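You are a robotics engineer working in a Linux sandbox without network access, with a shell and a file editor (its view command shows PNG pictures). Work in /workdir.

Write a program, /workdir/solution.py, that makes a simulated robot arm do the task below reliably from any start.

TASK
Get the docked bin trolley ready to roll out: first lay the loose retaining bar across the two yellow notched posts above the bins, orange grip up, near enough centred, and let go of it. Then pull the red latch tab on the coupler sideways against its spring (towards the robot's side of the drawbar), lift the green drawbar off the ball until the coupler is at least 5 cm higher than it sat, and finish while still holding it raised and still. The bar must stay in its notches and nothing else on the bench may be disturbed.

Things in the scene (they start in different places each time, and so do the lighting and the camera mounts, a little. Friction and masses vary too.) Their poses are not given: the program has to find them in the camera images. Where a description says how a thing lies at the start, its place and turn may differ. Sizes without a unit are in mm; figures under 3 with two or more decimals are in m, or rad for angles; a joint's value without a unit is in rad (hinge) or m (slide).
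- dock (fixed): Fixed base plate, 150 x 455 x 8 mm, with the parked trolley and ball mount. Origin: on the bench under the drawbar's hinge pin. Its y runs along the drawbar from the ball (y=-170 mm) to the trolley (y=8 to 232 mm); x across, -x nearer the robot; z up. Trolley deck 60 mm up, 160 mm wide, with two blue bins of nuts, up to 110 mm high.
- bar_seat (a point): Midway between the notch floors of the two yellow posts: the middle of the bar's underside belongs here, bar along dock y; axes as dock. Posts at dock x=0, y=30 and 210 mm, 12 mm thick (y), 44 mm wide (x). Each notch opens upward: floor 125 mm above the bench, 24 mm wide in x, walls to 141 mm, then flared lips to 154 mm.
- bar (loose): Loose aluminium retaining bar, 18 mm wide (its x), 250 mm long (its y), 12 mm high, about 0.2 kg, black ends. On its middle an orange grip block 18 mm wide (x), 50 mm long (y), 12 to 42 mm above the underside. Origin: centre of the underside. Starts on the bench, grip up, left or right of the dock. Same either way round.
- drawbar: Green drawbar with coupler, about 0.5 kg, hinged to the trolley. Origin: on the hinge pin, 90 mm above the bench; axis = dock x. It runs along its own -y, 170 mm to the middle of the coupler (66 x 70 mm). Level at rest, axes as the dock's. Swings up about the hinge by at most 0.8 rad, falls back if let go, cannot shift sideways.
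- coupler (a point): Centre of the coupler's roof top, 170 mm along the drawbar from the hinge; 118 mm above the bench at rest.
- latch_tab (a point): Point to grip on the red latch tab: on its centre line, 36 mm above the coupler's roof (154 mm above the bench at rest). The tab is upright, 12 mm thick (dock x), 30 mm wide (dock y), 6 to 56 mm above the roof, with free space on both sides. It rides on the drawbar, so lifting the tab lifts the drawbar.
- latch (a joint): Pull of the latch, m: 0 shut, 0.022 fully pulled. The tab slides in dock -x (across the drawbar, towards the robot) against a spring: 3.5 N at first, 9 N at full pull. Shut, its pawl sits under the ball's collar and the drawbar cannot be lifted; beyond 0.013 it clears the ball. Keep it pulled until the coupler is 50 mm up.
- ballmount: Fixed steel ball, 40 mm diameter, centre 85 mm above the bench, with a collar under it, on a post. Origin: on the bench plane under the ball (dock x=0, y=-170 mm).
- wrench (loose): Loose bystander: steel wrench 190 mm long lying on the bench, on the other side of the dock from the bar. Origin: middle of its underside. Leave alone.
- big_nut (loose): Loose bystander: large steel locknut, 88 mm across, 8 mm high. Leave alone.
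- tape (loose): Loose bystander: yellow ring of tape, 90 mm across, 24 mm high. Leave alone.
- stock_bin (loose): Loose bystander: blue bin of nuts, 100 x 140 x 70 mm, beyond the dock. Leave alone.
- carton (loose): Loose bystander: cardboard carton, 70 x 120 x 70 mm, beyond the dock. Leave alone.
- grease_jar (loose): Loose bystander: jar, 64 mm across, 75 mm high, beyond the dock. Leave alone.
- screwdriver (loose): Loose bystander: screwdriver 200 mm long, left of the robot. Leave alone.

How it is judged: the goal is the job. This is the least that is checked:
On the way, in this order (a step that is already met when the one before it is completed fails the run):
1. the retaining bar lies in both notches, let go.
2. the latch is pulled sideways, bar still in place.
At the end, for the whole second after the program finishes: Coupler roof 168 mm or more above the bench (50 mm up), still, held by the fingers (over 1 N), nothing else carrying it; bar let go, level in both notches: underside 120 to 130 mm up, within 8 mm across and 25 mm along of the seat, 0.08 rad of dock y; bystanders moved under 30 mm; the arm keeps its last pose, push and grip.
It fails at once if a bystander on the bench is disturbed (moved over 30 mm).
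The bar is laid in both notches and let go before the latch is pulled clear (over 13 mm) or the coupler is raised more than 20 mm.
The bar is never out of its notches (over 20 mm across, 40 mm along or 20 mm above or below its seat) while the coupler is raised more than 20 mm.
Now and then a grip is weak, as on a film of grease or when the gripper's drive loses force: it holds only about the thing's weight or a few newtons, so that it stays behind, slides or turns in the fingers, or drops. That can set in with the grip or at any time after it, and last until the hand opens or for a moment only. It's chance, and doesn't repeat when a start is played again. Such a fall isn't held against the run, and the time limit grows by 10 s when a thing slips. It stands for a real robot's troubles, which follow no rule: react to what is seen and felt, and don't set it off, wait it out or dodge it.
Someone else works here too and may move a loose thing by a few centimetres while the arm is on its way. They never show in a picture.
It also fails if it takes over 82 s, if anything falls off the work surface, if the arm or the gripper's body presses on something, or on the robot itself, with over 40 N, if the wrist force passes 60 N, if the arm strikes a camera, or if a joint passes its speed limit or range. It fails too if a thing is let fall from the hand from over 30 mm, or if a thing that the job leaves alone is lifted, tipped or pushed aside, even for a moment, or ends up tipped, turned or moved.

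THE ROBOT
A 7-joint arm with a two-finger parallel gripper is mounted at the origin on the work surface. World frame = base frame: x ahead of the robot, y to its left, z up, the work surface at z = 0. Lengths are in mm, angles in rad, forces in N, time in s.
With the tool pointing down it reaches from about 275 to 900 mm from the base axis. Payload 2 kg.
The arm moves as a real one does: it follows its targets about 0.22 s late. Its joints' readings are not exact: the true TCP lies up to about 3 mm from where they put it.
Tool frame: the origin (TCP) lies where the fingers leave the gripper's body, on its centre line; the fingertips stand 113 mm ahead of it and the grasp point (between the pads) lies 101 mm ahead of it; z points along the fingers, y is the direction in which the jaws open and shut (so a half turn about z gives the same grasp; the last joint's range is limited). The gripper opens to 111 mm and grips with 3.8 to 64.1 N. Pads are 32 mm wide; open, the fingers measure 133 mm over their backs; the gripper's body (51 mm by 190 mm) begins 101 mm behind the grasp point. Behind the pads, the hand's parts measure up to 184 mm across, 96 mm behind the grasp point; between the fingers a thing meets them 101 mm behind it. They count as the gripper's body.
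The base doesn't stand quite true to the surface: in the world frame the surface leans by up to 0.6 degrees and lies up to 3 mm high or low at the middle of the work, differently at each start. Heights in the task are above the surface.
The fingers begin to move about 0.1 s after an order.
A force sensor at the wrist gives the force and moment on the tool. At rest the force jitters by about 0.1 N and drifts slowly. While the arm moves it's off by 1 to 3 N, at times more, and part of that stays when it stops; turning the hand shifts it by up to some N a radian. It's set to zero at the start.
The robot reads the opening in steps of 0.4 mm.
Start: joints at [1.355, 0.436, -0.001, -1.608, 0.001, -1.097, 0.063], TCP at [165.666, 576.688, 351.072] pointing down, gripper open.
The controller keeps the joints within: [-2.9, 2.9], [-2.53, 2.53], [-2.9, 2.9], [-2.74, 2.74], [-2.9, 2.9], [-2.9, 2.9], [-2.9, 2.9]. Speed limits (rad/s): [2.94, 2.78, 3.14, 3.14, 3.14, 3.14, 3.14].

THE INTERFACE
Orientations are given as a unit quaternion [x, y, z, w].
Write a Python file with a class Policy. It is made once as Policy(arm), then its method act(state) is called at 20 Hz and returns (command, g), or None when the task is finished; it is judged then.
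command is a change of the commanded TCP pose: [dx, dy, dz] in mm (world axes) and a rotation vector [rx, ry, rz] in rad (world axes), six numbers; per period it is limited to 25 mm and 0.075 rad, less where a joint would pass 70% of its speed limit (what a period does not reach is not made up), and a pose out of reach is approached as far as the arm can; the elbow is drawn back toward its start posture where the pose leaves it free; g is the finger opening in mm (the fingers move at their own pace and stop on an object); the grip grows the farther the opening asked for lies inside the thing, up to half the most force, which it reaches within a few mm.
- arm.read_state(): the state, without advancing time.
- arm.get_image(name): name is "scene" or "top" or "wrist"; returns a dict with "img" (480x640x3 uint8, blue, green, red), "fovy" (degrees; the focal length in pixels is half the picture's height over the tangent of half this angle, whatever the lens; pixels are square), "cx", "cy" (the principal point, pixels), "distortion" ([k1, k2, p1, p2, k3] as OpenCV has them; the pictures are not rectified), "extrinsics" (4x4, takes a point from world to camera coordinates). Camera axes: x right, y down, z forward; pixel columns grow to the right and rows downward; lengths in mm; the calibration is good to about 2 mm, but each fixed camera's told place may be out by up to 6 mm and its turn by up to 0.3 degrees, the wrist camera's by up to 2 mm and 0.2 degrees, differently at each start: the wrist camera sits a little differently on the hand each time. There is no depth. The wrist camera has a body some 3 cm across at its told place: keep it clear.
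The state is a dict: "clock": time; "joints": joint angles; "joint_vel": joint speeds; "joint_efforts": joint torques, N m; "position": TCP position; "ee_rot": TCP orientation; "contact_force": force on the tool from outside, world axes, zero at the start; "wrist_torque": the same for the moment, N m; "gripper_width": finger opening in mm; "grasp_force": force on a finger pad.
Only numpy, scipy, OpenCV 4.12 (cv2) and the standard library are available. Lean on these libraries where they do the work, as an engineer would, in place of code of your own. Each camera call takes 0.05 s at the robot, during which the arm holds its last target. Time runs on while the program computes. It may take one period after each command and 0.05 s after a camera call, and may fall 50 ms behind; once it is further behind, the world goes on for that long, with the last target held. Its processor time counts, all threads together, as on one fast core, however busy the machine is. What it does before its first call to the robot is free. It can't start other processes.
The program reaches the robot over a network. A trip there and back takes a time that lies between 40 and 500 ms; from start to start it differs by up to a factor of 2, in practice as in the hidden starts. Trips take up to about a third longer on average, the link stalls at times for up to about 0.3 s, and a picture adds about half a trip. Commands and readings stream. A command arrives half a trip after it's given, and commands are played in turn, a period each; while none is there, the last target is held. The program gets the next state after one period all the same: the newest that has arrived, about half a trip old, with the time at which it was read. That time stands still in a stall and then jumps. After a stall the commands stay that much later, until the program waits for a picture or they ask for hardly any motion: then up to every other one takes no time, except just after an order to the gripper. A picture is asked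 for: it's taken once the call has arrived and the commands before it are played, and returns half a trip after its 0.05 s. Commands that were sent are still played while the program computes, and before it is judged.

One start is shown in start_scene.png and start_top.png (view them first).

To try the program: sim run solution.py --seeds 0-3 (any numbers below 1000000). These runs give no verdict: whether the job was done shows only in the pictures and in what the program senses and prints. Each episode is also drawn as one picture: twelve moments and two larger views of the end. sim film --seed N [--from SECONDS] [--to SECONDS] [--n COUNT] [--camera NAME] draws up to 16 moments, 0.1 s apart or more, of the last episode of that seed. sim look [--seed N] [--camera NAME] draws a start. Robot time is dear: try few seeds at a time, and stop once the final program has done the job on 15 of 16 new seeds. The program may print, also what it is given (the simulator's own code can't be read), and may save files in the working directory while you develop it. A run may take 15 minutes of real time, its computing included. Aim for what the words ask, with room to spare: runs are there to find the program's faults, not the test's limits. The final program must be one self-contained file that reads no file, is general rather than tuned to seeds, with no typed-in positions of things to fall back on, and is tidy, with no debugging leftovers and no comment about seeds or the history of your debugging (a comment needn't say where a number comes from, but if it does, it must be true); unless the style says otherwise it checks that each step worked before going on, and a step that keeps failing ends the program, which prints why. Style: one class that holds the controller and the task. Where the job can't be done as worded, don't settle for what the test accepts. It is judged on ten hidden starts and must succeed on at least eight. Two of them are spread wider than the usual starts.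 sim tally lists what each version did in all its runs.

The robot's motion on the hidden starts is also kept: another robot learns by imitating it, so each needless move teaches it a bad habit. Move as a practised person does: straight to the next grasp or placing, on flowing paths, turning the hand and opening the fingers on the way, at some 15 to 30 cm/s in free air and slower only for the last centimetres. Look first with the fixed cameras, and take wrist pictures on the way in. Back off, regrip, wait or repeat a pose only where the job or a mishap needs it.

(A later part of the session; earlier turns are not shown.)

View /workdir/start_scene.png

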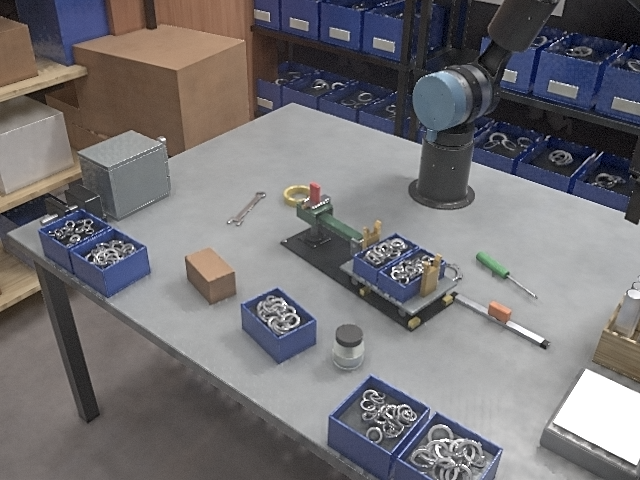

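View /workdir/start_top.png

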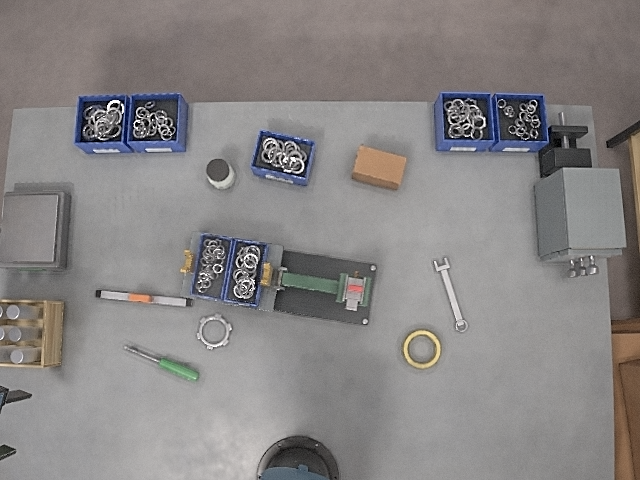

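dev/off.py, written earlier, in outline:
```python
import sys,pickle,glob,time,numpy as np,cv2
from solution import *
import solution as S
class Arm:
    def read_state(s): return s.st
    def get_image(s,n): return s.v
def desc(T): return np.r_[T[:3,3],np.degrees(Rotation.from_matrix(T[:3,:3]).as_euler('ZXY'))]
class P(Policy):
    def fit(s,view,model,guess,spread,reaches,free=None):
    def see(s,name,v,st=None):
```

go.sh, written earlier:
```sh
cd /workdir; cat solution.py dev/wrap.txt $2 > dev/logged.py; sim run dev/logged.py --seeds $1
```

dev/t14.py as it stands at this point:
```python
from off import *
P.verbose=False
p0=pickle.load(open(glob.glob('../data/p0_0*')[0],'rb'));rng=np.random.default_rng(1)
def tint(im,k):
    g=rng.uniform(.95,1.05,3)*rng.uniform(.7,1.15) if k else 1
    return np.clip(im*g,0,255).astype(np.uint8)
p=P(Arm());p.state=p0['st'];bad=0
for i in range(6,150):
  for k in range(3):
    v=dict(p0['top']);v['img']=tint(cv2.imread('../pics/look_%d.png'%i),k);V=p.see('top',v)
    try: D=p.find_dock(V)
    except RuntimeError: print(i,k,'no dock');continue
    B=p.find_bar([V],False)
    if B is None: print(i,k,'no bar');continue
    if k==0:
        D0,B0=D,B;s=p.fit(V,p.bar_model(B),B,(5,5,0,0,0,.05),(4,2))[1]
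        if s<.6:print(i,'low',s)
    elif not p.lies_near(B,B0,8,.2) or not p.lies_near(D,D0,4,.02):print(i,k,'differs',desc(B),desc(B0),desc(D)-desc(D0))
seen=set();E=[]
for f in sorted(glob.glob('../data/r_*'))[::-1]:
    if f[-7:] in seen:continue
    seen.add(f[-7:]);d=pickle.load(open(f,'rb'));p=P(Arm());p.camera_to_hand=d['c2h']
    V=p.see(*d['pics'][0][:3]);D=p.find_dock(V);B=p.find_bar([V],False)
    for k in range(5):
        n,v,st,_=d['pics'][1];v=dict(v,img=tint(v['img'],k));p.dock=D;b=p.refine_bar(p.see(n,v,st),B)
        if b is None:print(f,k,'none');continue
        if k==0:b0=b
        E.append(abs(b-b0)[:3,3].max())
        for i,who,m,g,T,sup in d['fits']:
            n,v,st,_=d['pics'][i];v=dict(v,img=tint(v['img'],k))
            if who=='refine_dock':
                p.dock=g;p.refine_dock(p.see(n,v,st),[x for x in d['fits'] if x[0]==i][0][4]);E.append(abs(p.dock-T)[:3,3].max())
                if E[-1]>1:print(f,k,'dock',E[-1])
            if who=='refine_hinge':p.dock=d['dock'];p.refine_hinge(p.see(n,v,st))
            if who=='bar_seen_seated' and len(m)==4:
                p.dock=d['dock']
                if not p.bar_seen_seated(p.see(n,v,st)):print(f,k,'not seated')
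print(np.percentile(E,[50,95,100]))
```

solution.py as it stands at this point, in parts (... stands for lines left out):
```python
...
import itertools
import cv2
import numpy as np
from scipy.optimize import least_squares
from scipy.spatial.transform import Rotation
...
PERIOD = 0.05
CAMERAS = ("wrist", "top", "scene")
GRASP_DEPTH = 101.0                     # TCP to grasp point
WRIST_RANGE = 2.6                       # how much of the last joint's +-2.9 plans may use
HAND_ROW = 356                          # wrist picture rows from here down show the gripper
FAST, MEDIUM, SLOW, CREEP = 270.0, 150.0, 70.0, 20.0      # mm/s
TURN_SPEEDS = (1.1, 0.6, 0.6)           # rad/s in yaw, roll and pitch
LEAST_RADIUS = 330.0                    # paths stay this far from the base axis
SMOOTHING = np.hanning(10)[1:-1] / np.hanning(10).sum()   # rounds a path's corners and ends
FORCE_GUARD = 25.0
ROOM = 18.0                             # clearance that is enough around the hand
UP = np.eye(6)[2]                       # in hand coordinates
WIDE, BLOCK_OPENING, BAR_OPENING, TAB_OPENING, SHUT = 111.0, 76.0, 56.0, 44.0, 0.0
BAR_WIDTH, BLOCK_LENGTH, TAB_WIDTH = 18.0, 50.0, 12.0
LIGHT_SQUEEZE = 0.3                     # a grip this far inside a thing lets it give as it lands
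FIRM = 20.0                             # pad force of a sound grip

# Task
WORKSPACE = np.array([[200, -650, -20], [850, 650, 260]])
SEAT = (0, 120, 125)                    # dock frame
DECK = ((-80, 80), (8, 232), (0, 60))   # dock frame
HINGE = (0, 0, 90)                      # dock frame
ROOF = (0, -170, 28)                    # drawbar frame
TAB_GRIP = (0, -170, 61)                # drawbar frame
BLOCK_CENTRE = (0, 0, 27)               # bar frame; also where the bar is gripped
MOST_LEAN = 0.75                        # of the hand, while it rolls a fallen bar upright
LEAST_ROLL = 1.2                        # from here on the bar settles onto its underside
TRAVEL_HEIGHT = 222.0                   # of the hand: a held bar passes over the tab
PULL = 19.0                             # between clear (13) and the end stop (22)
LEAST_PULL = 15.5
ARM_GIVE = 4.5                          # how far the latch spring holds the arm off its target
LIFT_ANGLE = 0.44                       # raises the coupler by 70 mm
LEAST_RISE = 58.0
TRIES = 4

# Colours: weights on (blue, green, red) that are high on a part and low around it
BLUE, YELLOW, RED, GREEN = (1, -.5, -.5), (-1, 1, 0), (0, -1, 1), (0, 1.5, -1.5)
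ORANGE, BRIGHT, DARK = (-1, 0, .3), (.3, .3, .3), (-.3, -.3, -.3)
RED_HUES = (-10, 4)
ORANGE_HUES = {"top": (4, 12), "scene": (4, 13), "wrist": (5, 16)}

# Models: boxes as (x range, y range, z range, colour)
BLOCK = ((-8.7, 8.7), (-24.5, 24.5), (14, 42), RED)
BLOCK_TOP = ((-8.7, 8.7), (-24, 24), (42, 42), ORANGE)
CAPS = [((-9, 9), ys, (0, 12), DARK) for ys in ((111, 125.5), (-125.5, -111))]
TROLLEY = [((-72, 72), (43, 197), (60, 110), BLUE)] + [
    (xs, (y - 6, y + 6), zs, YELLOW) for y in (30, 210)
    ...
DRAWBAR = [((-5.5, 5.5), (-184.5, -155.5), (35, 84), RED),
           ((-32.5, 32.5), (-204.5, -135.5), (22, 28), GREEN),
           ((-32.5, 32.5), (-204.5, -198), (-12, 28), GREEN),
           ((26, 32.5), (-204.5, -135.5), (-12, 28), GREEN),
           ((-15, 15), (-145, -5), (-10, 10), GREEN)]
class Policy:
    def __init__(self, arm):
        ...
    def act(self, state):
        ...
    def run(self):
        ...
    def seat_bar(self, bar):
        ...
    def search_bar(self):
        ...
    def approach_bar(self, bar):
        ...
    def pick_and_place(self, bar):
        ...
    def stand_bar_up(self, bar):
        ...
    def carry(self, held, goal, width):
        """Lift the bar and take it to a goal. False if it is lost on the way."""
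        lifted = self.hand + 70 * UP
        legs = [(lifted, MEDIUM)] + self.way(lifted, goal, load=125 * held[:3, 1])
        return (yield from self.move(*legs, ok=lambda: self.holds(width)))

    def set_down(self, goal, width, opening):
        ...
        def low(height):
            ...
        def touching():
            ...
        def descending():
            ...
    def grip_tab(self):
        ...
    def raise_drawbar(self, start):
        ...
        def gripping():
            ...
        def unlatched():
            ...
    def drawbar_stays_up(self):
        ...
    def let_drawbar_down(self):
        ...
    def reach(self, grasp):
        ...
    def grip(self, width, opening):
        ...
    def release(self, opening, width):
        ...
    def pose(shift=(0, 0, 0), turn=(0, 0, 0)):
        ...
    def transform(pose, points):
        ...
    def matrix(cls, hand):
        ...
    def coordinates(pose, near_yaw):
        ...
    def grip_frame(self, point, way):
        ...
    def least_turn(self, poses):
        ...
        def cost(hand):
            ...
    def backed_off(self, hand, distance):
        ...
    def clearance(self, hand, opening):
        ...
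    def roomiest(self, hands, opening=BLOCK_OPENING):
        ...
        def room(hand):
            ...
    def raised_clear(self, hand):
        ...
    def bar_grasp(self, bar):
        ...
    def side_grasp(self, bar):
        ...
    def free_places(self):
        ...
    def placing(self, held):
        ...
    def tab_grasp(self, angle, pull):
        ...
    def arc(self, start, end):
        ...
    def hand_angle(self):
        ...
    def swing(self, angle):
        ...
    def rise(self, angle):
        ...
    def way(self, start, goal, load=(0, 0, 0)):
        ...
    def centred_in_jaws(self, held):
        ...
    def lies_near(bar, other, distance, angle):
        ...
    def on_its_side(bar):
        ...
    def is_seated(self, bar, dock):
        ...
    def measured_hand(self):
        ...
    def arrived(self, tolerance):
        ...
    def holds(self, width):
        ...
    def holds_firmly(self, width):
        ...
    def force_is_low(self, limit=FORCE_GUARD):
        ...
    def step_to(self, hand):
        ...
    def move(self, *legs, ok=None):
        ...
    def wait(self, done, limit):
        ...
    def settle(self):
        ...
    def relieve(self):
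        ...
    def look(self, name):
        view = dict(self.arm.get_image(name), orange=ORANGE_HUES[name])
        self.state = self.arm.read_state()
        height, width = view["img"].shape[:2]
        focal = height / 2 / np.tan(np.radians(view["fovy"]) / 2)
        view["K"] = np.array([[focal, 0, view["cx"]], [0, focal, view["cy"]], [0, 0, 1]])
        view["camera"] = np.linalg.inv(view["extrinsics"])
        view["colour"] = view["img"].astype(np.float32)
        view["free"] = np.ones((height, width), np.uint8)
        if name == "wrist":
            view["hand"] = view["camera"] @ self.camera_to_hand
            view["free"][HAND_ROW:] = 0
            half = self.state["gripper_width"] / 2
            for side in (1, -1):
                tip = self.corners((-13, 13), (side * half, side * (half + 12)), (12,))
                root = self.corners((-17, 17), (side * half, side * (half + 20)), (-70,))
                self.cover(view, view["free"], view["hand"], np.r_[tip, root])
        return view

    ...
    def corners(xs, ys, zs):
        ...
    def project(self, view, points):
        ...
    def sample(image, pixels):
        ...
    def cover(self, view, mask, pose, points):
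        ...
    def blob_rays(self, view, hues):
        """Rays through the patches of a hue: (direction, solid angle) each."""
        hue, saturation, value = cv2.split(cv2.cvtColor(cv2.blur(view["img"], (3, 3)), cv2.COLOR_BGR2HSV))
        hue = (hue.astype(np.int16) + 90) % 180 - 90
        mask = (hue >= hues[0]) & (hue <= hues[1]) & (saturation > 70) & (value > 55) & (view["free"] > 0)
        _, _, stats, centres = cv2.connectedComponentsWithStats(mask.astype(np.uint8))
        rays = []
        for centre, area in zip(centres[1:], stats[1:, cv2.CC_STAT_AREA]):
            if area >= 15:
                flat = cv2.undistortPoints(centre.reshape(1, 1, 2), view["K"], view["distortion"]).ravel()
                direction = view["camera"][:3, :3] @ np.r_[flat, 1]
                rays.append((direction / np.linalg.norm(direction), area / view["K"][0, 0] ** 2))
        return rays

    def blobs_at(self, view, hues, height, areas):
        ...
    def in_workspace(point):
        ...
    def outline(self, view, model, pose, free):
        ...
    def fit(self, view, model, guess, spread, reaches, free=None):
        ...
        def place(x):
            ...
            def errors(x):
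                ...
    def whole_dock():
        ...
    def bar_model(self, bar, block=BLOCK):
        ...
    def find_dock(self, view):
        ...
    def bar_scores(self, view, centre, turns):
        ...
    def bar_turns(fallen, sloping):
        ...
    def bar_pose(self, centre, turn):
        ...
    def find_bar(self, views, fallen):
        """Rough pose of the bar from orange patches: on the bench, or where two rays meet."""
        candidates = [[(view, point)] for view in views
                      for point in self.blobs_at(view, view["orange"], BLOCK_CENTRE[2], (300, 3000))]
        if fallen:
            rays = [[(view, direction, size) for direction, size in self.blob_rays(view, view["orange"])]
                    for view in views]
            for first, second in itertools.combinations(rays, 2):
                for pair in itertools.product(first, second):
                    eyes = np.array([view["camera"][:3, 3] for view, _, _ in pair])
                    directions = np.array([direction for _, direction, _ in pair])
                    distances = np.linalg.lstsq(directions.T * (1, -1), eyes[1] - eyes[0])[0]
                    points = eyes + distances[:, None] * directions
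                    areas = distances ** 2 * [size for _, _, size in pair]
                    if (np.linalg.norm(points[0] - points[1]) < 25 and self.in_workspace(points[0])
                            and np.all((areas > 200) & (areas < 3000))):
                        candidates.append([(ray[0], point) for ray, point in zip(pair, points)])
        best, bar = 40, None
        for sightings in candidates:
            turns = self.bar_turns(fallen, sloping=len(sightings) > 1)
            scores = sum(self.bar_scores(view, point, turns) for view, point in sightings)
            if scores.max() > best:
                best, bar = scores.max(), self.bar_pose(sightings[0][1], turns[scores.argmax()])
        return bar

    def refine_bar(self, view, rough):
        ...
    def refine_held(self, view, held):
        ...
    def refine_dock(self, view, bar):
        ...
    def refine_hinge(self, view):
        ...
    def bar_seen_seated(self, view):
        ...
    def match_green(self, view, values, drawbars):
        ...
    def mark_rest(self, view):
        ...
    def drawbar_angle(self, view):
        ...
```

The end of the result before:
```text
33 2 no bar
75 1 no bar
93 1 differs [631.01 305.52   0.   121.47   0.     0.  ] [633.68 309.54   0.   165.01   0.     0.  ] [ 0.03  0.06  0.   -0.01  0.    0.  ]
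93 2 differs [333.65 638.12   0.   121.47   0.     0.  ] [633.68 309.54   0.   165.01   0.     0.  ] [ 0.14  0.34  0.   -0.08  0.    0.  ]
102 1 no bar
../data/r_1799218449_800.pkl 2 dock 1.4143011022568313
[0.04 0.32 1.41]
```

```bash
cd /workdir; python3 - <<'E'
exec(open('dev/ed.py').read())
rep('RED_HUES = (-10, 4)\nORANGE_HUES = {"top": (4, 12), "scene": (4, 13), "wrist": (5, 16)}','RED_HUES, ORANGE_HUES = (-10, 4), (4, 15)')
rep('view = dict(self.arm.get_image(name), orange=ORANGE_HUES[name])','view = dict(self.arm.get_image(name))')
s=s.replace("(view, view[\"orange\"]","(view, ORANGE_HUES")
save()
E
cd dev; python3 t14.py; python3 - <<'E'
from off import *
P.verbose=False
for f in sorted(glob.glob('../data/r_*')):
    d=pickle.load(open(f,'rb'));p=P(Arm());p.camera_to_hand=d['c2h'];p.dock=d['dock'];p.bench=-4;N=[x[0] for x in d['pics']]
    for j in range(len(N)-3):
        if N[j:j+4]==['wrist','top','scene','wrist'] and j<8:
            V=[p.see(*x[:3]) for x in d['pics'][j:j+4]];t=time.time();b=p.find_bar(V[:3],True);t=time.time()-t
            r=p.refine_bar(V[3],b);print(f[-12:-4],desc(b),'%.2fs'%t,None if r is None else desc(r))
E
```

```text
93 1 differs [631.01 305.52   0.   121.47   0.     0.  ] [633.68 309.54   0.   165.01   0.     0.  ] [ 0.03  0.06  0.   -0.01  0.    0.  ]
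93 2 differs [333.65 638.12   0.   121.47   0.     0.  ] [633.68 309.54   0.   165.01   0.     0.  ] [ 0.14  0.34  0.   -0.08  0.    0.  ]
../data/r_1799218449_800.pkl 2 dock 1.4143011022568313
[0.04 0.32 1.41]
7338_728 [546.69 352.71  -1.29 162.72   0.     0.  ] 0.11s [546.99 354.18  -2.76 164.7    0.     0.  ]
7420_752 [ 468.99 -310.28   17.08  110.01    0.    -90.  ] 0.06s [ 475.11 -312.43    7.36  108.13    0.    -90.  ]
17421_14 [396.27  30.72  -9.45  13.75   6.88  90.  ] 0.12s [406.82  22.74  10.91  14.34   0.    90.  ]
7444_224 [ 433.5  -191.47   27.     16.04    0.     90.  ] 0.04s [ 437.12 -194.84    1.52   15.95    0.     90.  ]
7444_224 [ 438.23 -189.78   27.     16.04    0.     90.  ] 0.04s [ 437.82 -196.39    3.42   16.18    0.     90.  ]
7450_248 [ 430.19 -276.76    8.99   52.71    0.    -90.  ] 0.04s [ 432.19 -273.5     5.04   52.54    0.    -90.  ]
7450_248 [ 428.26 -275.83   27.     50.42    0.    -90.  ] 0.01s [ 431.09 -273.29    4.05   52.12    0.    -90.  ]
7777_224 [ 545.32 -280.52    9.8     2.29    0.     90.  ] 0.04s [ 547.86 -285.67    1.82    3.49    0.     90.  ]
7781_752 [ 481.62 -294.63   18.97   80.21    0.    -90.  ] 0.11s [ 487.46 -296.38    7.04   80.72    0.    -90.  ]
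7803_248 [ 429.33 -287.21    8.6    52.71   -6.88  -90.  ] 0.03s [ 431.29 -283.47    5.37   51.37    0.    -90.  ]
7803_248 [ 426.94 -287.78   27.     52.71    0.    -90.  ] 0.01s [ 431.41 -283.54    4.72   51.31    0.    -90.  ]
7969_352 [532.92 369.81  27.    41.25   0.    90.  ] 0.08s [512.38 359.65   7.64  36.49   0.    90.  ]
7982_347 [ 558.84 -203.86    7.51   73.34   -0.    -90.  ] 0.06s [ 560.55 -200.81    5.22   72.83    0.    -90.  ]
8121_410 [648.75  61.27 118.96 169.6   -6.88   0.  ] 0.05s [651.42  61.47 124.59  -9.21   0.     0.  ]
8121_410 [647.86  61.84 120.52 167.3    0.     0.  ] 0.11s [651.16  61.67 124.09  -9.24   0.     0.  ]
8418_923 [431.18 323.53 -27.69 112.3  -20.63  -0.  ] 0.10s [430.32 319.93  -6.26 113.92   0.     0.  ]
8418_923 [427.9  320.92 -36.36 105.42 -13.75   0.  ] 0.11s [430.23 319.99  -6.19 113.91   0.     0.  ]
8425_362 [ 423.43 -513.02    2.98   93.97    0.      0.  ] 0.05s [ 419.95 -514.36   -0.5    97.81    0.      0.  ]
```

```bash
cd /workdir/dev; python3 - <<'E'
from off import *
P.verbose=False
p0=pickle.load(open(glob.glob('../data/p0_0*')[0],'rb'));p=P(Arm());p.state=p0['st']
im=cv2.imread('../pics/look_93.png');cv2.imwrite('../pics/z.png',cv2.resize(im[140:340,60:340],None,fx=4,fy=4,interpolation=cv2.INTER_CUBIC))
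S=[]
for i in range(6,150):
    v=dict(p0['top']);v['img']=cv2.imread('../pics/look_%d.png'%i);V=p.see('top',v);T=p.bar_turns(False,False)
    sc=sorted([(round(p.bar_scores(V,q,T).max()),q[:2].round().tolist()) for q in p.blobs_at(V,ORANGE_HUES,27,(300,3000))])[::-1];S.append((sc[0][0]-(sc[1][0] if len(sc)>1 else 0),i,sc[:3]))
for x in sorted(S)[:8]:print(x)
E
```

View /workdir/pics/z.png

```text
(145, 69, [(231, [552.0, 379.0]), (86, [695.0, 229.0])])
(145, 108, [(241, [480.0, 378.0]), (96, [322.0, 622.0]), (63, [401.0, 628.0])])
(153, 61, [(197, [397.0, 342.0]), (44, [316.0, 649.0])])
(158, 44, [(158, [480.0, -492.0])])
(166, 106, [(166, [534.0, 485.0])])
(167, 20, [(236, [562.0, 463.0]), (69, [434.0, 621.0])])
(185, 104, [(185, [352.0, -354.0])])
(190, 51, [(228, [544.0, -431.0]), (38, [296.0, 636.0])])
```

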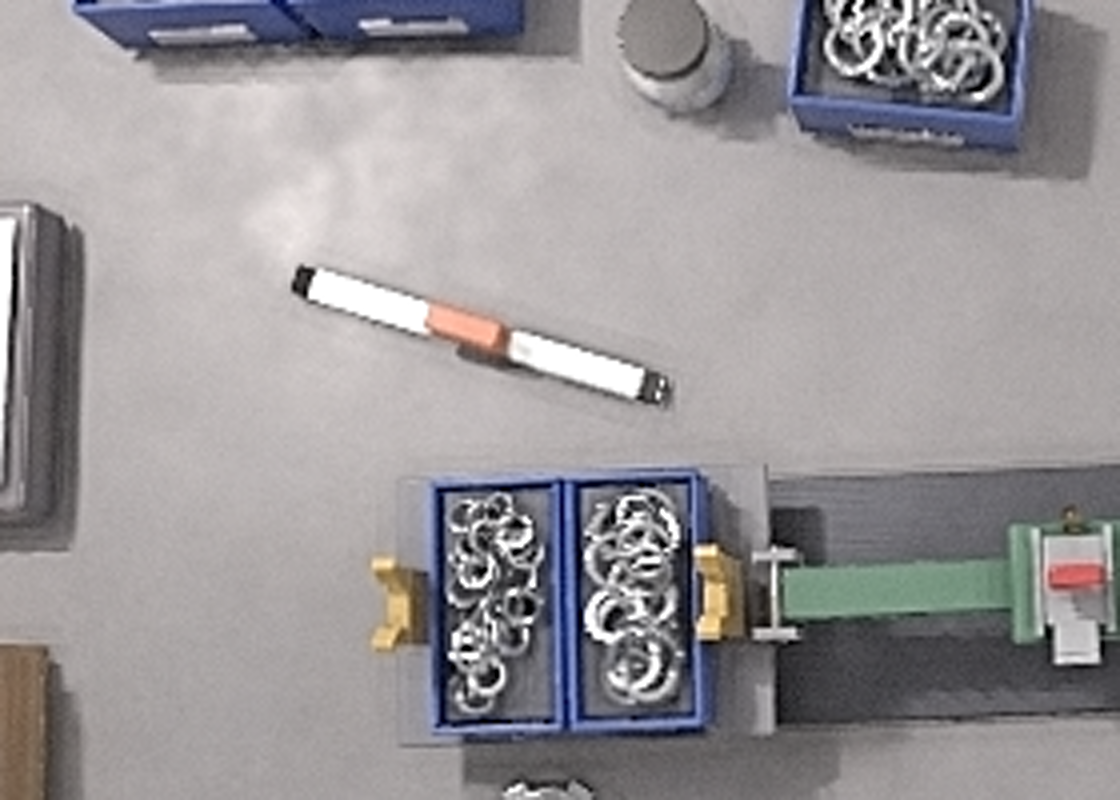

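```bash
cd /workdir; sed -i 's/(saturation > 70)/(saturation > 55)/; s/(-10, 4), (4, 15)/(-10, 4), (3, 15)/' solution.py; cd dev; python3 t14.py; cd ..; awk 'length>120{print FILENAME": "FNR": "length}' solution.py; sed -n 325,660p solution.py
```

```text
93 2 differs [631.4  305.83   0.   121.47   0.     0.  ] [633.89 310.02   0.   165.01   0.     0.  ] [ 0.12  0.34  0.   -0.1   0.    0.  ]
../data/r_1799218449_800.pkl 2 dock 1.4143011022568313
[0.04 0.32 1.41]
        if not self.force_is_low():
            print("The hand met something on its way in.")
            yield from self.relieve()
            return False
        self.free_force = self.state["contact_force"].copy()
        return True

    def grip(self, width, opening):
        """Close the fingers, anew if the grip is weak. True if they firmly hold that width."""
        for _ in range(2):
            self.opening = SHUT
            if (yield from self.wait(lambda: self.holds_firmly(width), 1.8)):
                return True
            weak = self.holds(width)
            print("The grip is weak." if weak else "The fingers missed.")
            yield from self.release(opening, max(width, self.state["gripper_width"]))
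            if not weak:
                break
        return False

    def release(self, opening, width):
        self.opening = opening
        yield from self.wait(lambda: self.state["gripper_width"] > width + 3, 1.5)

    # ---------------------------------------------------------------- planning

    @staticmethod
    def pose(shift=(0, 0, 0), turn=(0, 0, 0)):
        result = np.eye(4)
        result[:3, :3] = Rotation.from_rotvec(turn).as_matrix()
        result[:3, 3] = shift
        return result

    @staticmethod
    def transform(pose, points):
        return np.asarray(points, float) @ pose[:3, :3].T + pose[:3, 3]

    @classmethod
    def matrix(cls, hand):
        """Hand coordinates (x, y, z, yaw, roll, pitch) as a pose; zero angles point down."""
        return cls.pose(hand[:3], Rotation.from_euler("ZXY", hand[3:] + (0, np.pi, 0)).as_rotvec())

    @staticmethod
    def coordinates(pose, near_yaw):
        yaw, roll, pitch = Rotation.from_matrix(pose[:3, :3] @ np.diag([1, -1, -1])).as_euler("ZXY")
        yaw = near_yaw + (yaw - near_yaw + np.pi) % (2 * np.pi) - np.pi
        return np.r_[pose[:3, 3], yaw, roll, -pitch]

    def grip_frame(self, point, way):
        """The hand at a point of a thing: fingers along its -z, jaws along its x, either way round."""
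        frame = self.pose(point)
        frame[:3, :3] = [[0, way, 0], [way, 0, 0], [0, 0, -1]]
        return frame

    def least_turn(self, poses):
        """Of equally good hand poses, the one with least turning that the last joint allows."""
        def cost(hand):
            last_joint = np.arctan2(hand[1], hand[0]) - hand[3]
            return abs(hand[3] - self.hand[3]) + 10 * max(abs(last_joint) - WRIST_RANGE, 0)

        options = [self.coordinates(pose, self.hand[3]) + (0, 0, 0, full_turn, 0, 0)
                   for pose in poses for full_turn in (0, -2 * np.pi, 2 * np.pi)]
        return min(options, key=cost)

    def backed_off(self, hand, distance):
        return hand - np.r_[distance * self.matrix(hand)[:3, 2], 0, 0, 0]

    def clearance(self, hand, opening):
        """How far the fingers, the gripper's body, the camera and the wrist stay from the dock."""
        finger = opening / 2 + 12
        parts = [self.corners((-16, 16), (-finger, finger), np.linspace(12, -90, 5)),
                 self.corners((-26, 0, 26), np.linspace(-95, 95, 14), np.linspace(-96, -190, 5)),
                 self.corners((-45, 45), (-45, 0, 45), (-220, -250, -280)),
                 self.corners(*[(-15, 15)] * 3) + np.linalg.inv(self.camera_to_hand)[:3, 3]]
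        points = self.transform(np.linalg.inv(self.dock) @ self.matrix(hand), np.vstack(parts))[:, None]
        solids = np.array([(xs, ys, (0, zs[1])) for xs, ys, zs, _ in self.whole_dock()] + [DECK])
        return np.maximum(solids[..., 0] - points, points - solids[..., 1]).max(axis=2).min()

    def roomiest(self, hands, opening=BLOCK_OPENING):
        """The first of some hand poses with room enough, and reach, or else the best."""
        def room(hand):
            wrist = np.linalg.norm(self.backed_off(hand, 330)[:2])
            twist = abs(np.arctan2(hand[1], hand[0]) - hand[3])
            return min(self.clearance(hand, opening), ROOM, wrist - 280, 100 * (WRIST_RANGE - twist) + ROOM)

        return max(hands, key=room)

    def raised_clear(self, hand):
        while self.clearance(hand, WIDE) < ROOM:
            hand = hand + 10 * UP
        return hand

    def bar_grasp(self, bar):
        """Grip the block from above, leaning along the bar if the gripper's body needs the room."""
        upright = self.least_turn([bar @ self.grip_frame(BLOCK_CENTRE, way) for way in (1, -1)])
        leans = [sign * lean for lean in np.arange(0, 0.61, 0.1) for sign in (1, -1)]
        return self.roomiest([upright + (0, 0, 0, 0, 0, lean) for lean in leans], BAR_OPENING)

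    def side_grasp(self, bar):
        """Pinch the block of a bar on its side, leaning over its top as far as there is room."""
        upper = np.sign(bar[2, 0])
        hands = []
        for lean in np.linspace(MOST_LEAN, 0, 6):
            fingers = -np.array([upper * np.cos(lean), 0, np.sin(lean)])
            # The fingertip's corners stay 3 mm off the bar's body and 5 mm above the bench.
            tip = np.array([upper * (16 * np.sin(lean) - 4), 0, 15 + 16 * np.cos(lean)])
            pair = []
            for way in (1, -1):
                frame = self.pose(tip - 12 * fingers)
                frame[:3, :3] = np.c_[np.cross((0, way, 0), fingers), (0, way, 0), fingers]
                pair.append(self.least_turn([bar @ frame]))
            hands += sorted(pair, key=lambda hand: abs(hand[3] - self.hand[3]))
        return self.roomiest(hands)

    def free_places(self):
        """Poses for the bar on bare bench about its first place, the barest first."""
        view = self.overview
        edges = cv2.Canny(cv2.blur(view["img"], (3, 3)), 30, 60)
        self.cover(view, edges, self.home, self.corners((-25, 25), (-140, 140), (0, 42)))
        crowding = np.exp(-cv2.distanceTransform(255 - edges, cv2.DIST_L2, 3) / 6)
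        footprint = self.corners(np.linspace(-180, 180, 13), np.linspace(-130, 130, 9), (0,))
        weights = np.where(abs(footprint[:, 0]) < 40, 6, 1)
        places = [self.pose(self.home[:3, 3] + shift, (0, 0, yaw))
                  for shift in self.corners(*[np.linspace(-120, 120, 7)] * 2, (self.bench,))
                  for yaw in np.arange(0, np.pi, np.pi / 8)]
        places = [place for place in places if 420 < np.linalg.norm(place[:2, 3]) < 720]
        pixels = self.project(view, [self.transform(place, footprint) for place in places])
        return [places[index] for index in np.argsort(self.sample(crowding, pixels) @ weights)[:12]]

    def placing(self, held):
        """The hand pose that puts the held bar on its seat."""
        return self.least_turn([self.dock @ self.pose(SEAT, (0, 0, turn)) @ np.linalg.inv(held)
                                for turn in (0, np.pi)])

    def tab_grasp(self, angle, pull):
        """The hand on the tab, the same way round as it is now."""
        way = np.sign(self.matrix(self.hand)[:3, 0] @ self.hinge[:3, 1])
        frame = self.grip_frame(np.subtract(TAB_GRIP, (pull, 0, 0)), way)
        return self.coordinates(self.hinge @ self.swing(angle) @ frame, self.hand[3])

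    def arc(self, start, end):
        return [(self.tab_grasp(angle, PULL + ARM_GIVE), 100.0) for angle in np.linspace(start, end, 9)[1:]]

    def hand_angle(self):
        """The drawbar angle that the commanded hand pose stands for."""
        fingers = self.hinge[:3, :3].T @ self.matrix(self.hand)[:3, 2]
        return np.arctan2(-fingers[1], -fingers[2])

    def swing(self, angle):
        return self.pose(turn=(-angle, 0, 0))

    def rise(self, angle):
        return self.transform(self.swing(angle), ROOF)[2] - ROOF[2]

    def way(self, start, goal, load=(0, 0, 0)):
        """Legs from start to goal, at travel height where the dock is in between.

        load is the held bar's half length, as a vector in the hand frame.
        """
        to_dock = np.linalg.inv(self.dock)
        ends = np.outer(np.linspace(-1, 1, 7), load)
        over = []
        for hand in np.linspace(start, goal, 25):
            points = self.transform(to_dock @ self.matrix(hand), ends)
            if np.any((abs(points[:, 0]) < 150) & (abs(points[:, 1] - 10) < 290)):
                over.append(hand + max(TRAVEL_HEIGHT - hand[2], 0) * UP)
        short = np.linalg.norm(goal[:2] - start[:2]) < 25
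        corners = [start, goal] if short or not over else [start, over[0], over[-1], goal]
        path = np.vstack([np.linspace(a, b, 9)[1:] for a, b in zip(corners, corners[1:])])
        least = min(LEAST_RADIUS, np.linalg.norm(start[:2]), np.linalg.norm(goal[:2]))
        path[:, :2] *= np.maximum(least / np.linalg.norm(path[:, :2], axis=1, keepdims=True), 1)
        return [(hand, FAST) for hand in path]

    def centred_in_jaws(self, held):
        """The jaws square up and centre the bar as they close."""
        along = held[:3, 1] * (1, 0, 1)
        along /= np.linalg.norm(along)
        across = np.array([0, np.sign(held[1, 0]), 0])
        result = self.pose()
        result[:3, :3] = np.c_[across, along, np.cross(across, along)]
        result[:3, 3] = self.transform(held, BLOCK_CENTRE) * (1, 0, 1) - result[:3, :3] @ BLOCK_CENTRE
        return result

    @staticmethod
    def lies_near(bar, other, distance, angle):
        return (np.linalg.norm(bar[:3, 3] - other[:3, 3]) < distance
                and abs(bar[:3, 1] @ other[:3, 1]) > np.cos(angle))

    @staticmethod
    def on_its_side(bar):
        return abs(bar[2, 0]) > bar[2, 2]

    def is_seated(self, bar, dock):
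        offset = np.linalg.inv(dock @ self.pose(SEAT)) @ bar
        return (np.all(abs(offset[:3, 3]) < (6, 18, 7)) and offset[2, 2] > 0.95
                and abs(offset[1, 1]) > np.cos(0.07))

    # ---------------------------------------------------------------- motion

    def measured_hand(self):
        tool = self.pose(self.state["position"], Rotation.from_quat(self.state["ee_rot"]).as_rotvec())
        return tool @ self.pose((0, 0, GRASP_DEPTH))

    def arrived(self, tolerance):
        return np.linalg.norm(self.measured_hand()[:3, 3] - self.hand[:3]) < tolerance

    def holds(self, width):
        return abs(self.state["gripper_width"] - width) < 2.5

    def holds_firmly(self, width):
        return self.holds(width) and self.state["grasp_force"] > FIRM

    def force_is_low(self, limit=FORCE_GUARD):
        return np.linalg.norm(self.state["contact_force"]) < limit

    def step_to(self, hand):
        """The command that takes the commanded hand pose to a new one."""
        old, new = (self.matrix(h) @ self.pose((0, 0, -GRASP_DEPTH)) for h in (self.hand, hand))
        self.hand = hand.copy()
        return np.r_[new[:3, 3] - old[:3, 3], Rotation.from_matrix(new[:3, :3] @ old[:3, :3].T).as_rotvec()]

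    def move(self, *legs, ok=None):
        """Flow through (hand coordinates, speed) legs. False if cut short because ok() failed."""
        points = np.array([self.hand] + [goal for goal, _ in legs])
        steps = np.diff(points, axis=0)
        durations = np.maximum(np.linalg.norm(steps[:, :3], axis=1) / [speed for _, speed in legs],
                               np.linalg.norm(steps[:, 3:] / TURN_SPEEDS, axis=1))
        times = np.r_[0, np.cumsum(durations + 1e-6)]
        lead = len(SMOOTHING) - 1
        ticks = np.arange(1 - lead, np.ceil(times[-1] / PERIOD) + lead + 1) * PERIOD
        path = [np.convolve(np.interp(ticks, times, axis), SMOOTHING, "valid") for axis in points.T]
        for hand in np.transpose(path):
            if ok and not ok():
                return False
            yield self.step_to(hand)
        return True

    def wait(self, done, limit):
        """Hold the pose until done() or for limit seconds; returns whether it came true."""
        for _ in range(round(limit / PERIOD)):
            if done():
                return True
            yield np.zeros(6)
        return done()

    def settle(self):
        """Let the free hand arrive; if it stays short, the controller cut a command, so follow it."""
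        if not (yield from self.wait(lambda: self.arrived(3.0), 2.0)) and self.force_is_low(8):
            self.hand = self.coordinates(self.measured_hand(), self.hand[3])

    def relieve(self):
        """If the hand presses on something, take its target back to where the hand is."""
        if not self.force_is_low():
            goal = self.coordinates(self.measured_hand(), self.hand[3])
            count = int(max(np.linalg.norm(goal[:3] - self.hand[:3]) / 15,
                            np.linalg.norm(goal[3:] - self.hand[3:]) / 0.05)) + 1
            for hand in np.linspace(self.hand, goal, count + 1)[1:]:
                yield self.step_to(hand)
        yield from self.wait(lambda: self.arrived(6.0), 1.5)

    # ---------------------------------------------------------------- pictures

    def look(self, name):
        view = dict(self.arm.get_image(name))
        self.state = self.arm.read_state()
        height, width = view["img"].shape[:2]
        focal = height / 2 / np.tan(np.radians(view["fovy"]) / 2)
        view["K"] = np.array([[focal, 0, view["cx"]], [0, focal, view["cy"]], [0, 0, 1]])
        view["camera"] = np.linalg.inv(view["extrinsics"])
        view["colour"] = view["img"].astype(np.float32)
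        view["free"] = np.ones((height, width), np.uint8)
        if name == "wrist":
            view["hand"] = view["camera"] @ self.camera_to_hand
            view["free"][HAND_ROW:] = 0
            half = self.state["gripper_width"] / 2
            for side in (1, -1):
                tip = self.corners((-13, 13), (side * half, side * (half + 12)), (12,))
                root = self.corners((-17, 17), (side * half, side * (half + 20)), (-70,))
                self.cover(view, view["free"], view["hand"], np.r_[tip, root])
        return view

    @staticmethod
    def corners(xs, ys, zs):
        return np.array(list(itertools.product(xs, ys, zs)), float)

    def project(self, view, points):
        in_camera = self.transform(view["extrinsics"], np.reshape(points, (-1, 3)))
        pixels = cv2.projectPoints(in_camera, np.zeros(3), np.zeros(3), view["K"], view["distortion"])[0]
        return pixels.reshape(*np.shape(points)[:-1], 2)

    @staticmethod
    def sample(image, pixels):
        """Picture values at an (n, m, 2) array of pixels; zero outside."""
        return cv2.remap(image, pixels.astype(np.float32), None, cv2.INTER_LINEAR)

    def cover(self, view, mask, pose, points):
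        """Clear in a mask what the convex hull of some points covers."""
        hull = cv2.convexHull(self.project(view, self.transform(pose, points)).round().astype(np.int32))
        cv2.fillConvexPoly(mask, hull, 0)

    def blob_rays(self, view, hues):
        """Rays through the patches of a hue: (direction, solid angle) each."""
        hue, saturation, value = cv2.split(cv2.cvtColor(cv2.blur(view["img"], (3, 3)), cv2.COLOR_BGR2HSV))
        hue = (hue.astype(np.int16) + 90) % 180 - 90
        mask = (hue >= hues[0]) & (hue <= hues[1]) & (saturation > 55) & (value > 55) & (view["free"] > 0)
        _, _, stats, centres = cv2.connectedComponentsWithStats(mask.astype(np.uint8))
        rays = []
        for centre, area in zip(centres[1:], stats[1:, cv2.CC_STAT_AREA]):
            if area >= 15:
                flat = cv2.undistortPoints(centre.reshape(1, 1, 2), view["K"], view["distortion"]).ravel()
                direction = view["camera"][:3, :3] @ np.r_[flat, 1]
                rays.append((direction / np.linalg.norm(direction), area / view["K"][0, 0] ** 2))
        return rays

    def blobs_at(self, view, hues, height, areas):
        """Points at a height in the workspace that patches of a hue and area (mm^2) may stand for."""
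        eye = view["camera"][:3, 3]
        points = []
        for direction, size in self.blob_rays(view, hues):
            distance = (height - eye[2]) / direction[2]
            point = eye + distance * direction
            if self.in_workspace(point) and areas[0] < size * distance ** 2 < areas[1]:
                points.append(point)
        return points

    @staticmethod
    def in_workspace(point):
        return np.all(point > WORKSPACE[0]) and np.all(point < WORKSPACE[1])

    def outline(self, view, model, pose, free):
        """Visible points on the outlines of a model's boxes: model points, image normals, colours."""
        points, normals, colours = [], [], []
        boxes = [self.corners(*box[:3]) for box in model]
        pixels = self.project(view, self.transform(pose, boxes))
        hulls = [cv2.convexHull(p.astype(np.float32), returnPoints=False).ravel() for p in pixels]
        for index, (box, hull) in enumerate(zip(boxes, hulls)):
```

```bash
cd /workdir; python3 - <<'E'
exec(open('dev/ed.py').read())
rep("111.0, 76.0, 56.0, 44.0","111.0, 76.0, 46.0, 44.0")
rep("self.hand + 70 * UP","self.hand + 85 * UP")
save()
E
cat >> dev/wrap.txt <<'E'
    def reach(s,g):
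        print('   reach',g[:3],np.degrees(g[3:]),'clear %.0f'%s.clearance(g,46));return (yield from super().reach(g))
E
for k in 184 189 127; do bash dev/go.sh $k > dev/o$k.txt; grep -v "find_dock\|drawn" dev/o$k.txt; done
```

```text
seed 184: ran (21.59 s, 0.07 s of it while the program computed)
  peaks (forces smoothed over 0.04 s; joint_speed as a share of its limit): {'wrist_N': 16.59, 'joint_speed': 0.47}
  printed:
      5.4 #1 refine_bar       [ 560.3 -334.5   -6.6  127.3    0.     0. ] d [-0.4  0.  -6.6 -2.2  0.   0. ] sup 0.93
       reach [ 560.3 -334.5   20.4] [ 37.3   0.  -34.4] clear 18
     11.3 #2 refine_held      [ 449.7   38.2  187.8 -175.3   -0.2    0.2] d [1.5 0.4 0.  0.  0.  0. ] sup 0.53
     11.3 #2 refine_dock      [460.1 -76.4  -5.3   6.7   0.    0. ] d [-0.2 -5.2 -5.3  0.4  0.   0. ] sup 0.53
     13.0 release F [-0.4  3.3 10.4] grip 11.2 lag [ 0.2 -0.3  2.8]
     15.6 #3 refine_hinge     [456.5 -78.   85.6   6.6   0.    0. ] d [-3.8 -1.1  1.  -0.1  0.   0. ] sup 0.73
       reach [ 475.  -247.   146.6] [96.6  0.  -0. ] clear 22
       angle -1.4
     17.1 #4 bar_seen_seated  [459.5 -71.4   2.6   6.7   0.    0. ] d [-0.   5.1  7.9  0.   0.   0. ] sup 0.54
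     17.1 #4 bar_seen_seated  [445.6  47.1 123.6   6.7   0.7   0. ] d [ 0.  -0.7 -4.   0.   0.7 -0. ] sup 0.77
     19.7 up F [  8.9 -11.    4. ] pull 17.8
       angle 24.7
    end 19.7 /workdir/data/r_1799218721_761.pkl
1 run
seed 189: ran (18.05 s, 0.13 s of it while the program computed)
  peaks (forces smoothed over 0.04 s; joint_speed as a share of its limit): {'wrist_N': 15.05, 'joint_speed': 0.35}
  printed:
      3.1 #1 refine_bar       [586.1 315.7   0.5  99.1   0.    0. ] d [-0.7 -1.8  0.5  1.7  0.   0. ] sup 0.88
       reach [586.1 315.7  27.5] [ 9.1  0.  34.4] clear 9
      8.7 #2 refine_held      [624.3 142.  184.5  11.3   0.2  -0.2] d [-1.4 -0.1  0.   0.   0.   0. ] sup 0.55
      8.7 #2 refine_dock      [638.2  16.3   6.9   9.1   0.    0. ] d [-6.6 -2.9  6.9 -0.2  0.   0. ] sup 0.58
     10.2 release F [ 1.4 -0.1 -1.9] grip 11.2 lag [-0.  -0.2  2.8]
     12.6 #3 refine_hinge     [637.6  10.4  95.9   9.1   0.    0. ] d [-1.6 -5.7 -1.   0.   0.   0. ] sup 0.72
       reach [ 663.4 -157.6  156.9] [-80.9   0.   -0. ] clear 20
       angle -1.4
     14.0 #4 bar_seen_seated  [638.1  17.5  -2.1   9.1   0.    0. ] d [-0.   1.2 -9.1 -0.   0.   0. ] sup 0.56
     14.0 #4 bar_seen_seated  [618.7 138.4 122.3   9.1   0.1  -0. ] d [-0.   2.5 -0.6  0.   0.1  0. ] sup 0.88
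     16.3 up F [ 8.5  0.1 -3.1] pull 19.5
       angle 25.2
    end 16.3 /workdir/data/r_1799218746_861.pkl
1 run
seed 127: ran (17.09 s, 0.05 s of it while the program computed)
  peaks (forces smoothed over 0.04 s; joint_speed as a share of its limit): {'wrist_N': 16.88, 'joint_speed': 0.31}
  printed:
      3.6 #1 refine_bar       [590.2 305.   -7.9  18.7   0.    0. ] d [ 0.4 -0.5 -7.9  0.4  0.   0. ] sup 0.92
       reach [590.2 305.   19.1] [108.7   0.    0. ] clear 5
      7.6 #2 refine_held      [472.5 183.7 187.   -6.8   0.1  -0.1] d [-0.6  1.6  0.  -0.   0.   0. ] sup 0.83
      7.6 #2 refine_dock      [447.   50.4  -7.8  -8.5   0.    0. ] d [ 0.9 -5.1 -7.8  0.1  0.   0. ] sup 0.96
      9.2 release F [-0.4  0.2 -1.4] grip 11.8 lag [-0.  -0.   2.2]
     11.6 #3 refine_hinge     [446.4  48.3  83.5  -8.5   0.    0. ] d [-0.2 -2.1  1.3 -0.   0.   0. ] sup 0.75
       reach [ 420.3 -119.7  144.5] [81.5  0.  -0. ] clear 22
       angle -2.0
     12.9 #4 bar_seen_seated  [447.6  54.5   8.4  -8.5   0.    0. ] d [-0.   4.2 16.2 -0.   0.   0. ] sup 0.51
     12.9 #4 bar_seen_seated  [464.8 170.3 130.2  -8.5   0.4   0. ] d [-0.  -2.9 -3.2  0.   0.4 -0. ] sup 0.54
     15.4 up F [  6.6 -13.5   8.1] pull 20.6
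       angle 25.0
    end 15.4 /workdir/data/r_1799218776_13.pkl
1 run
```

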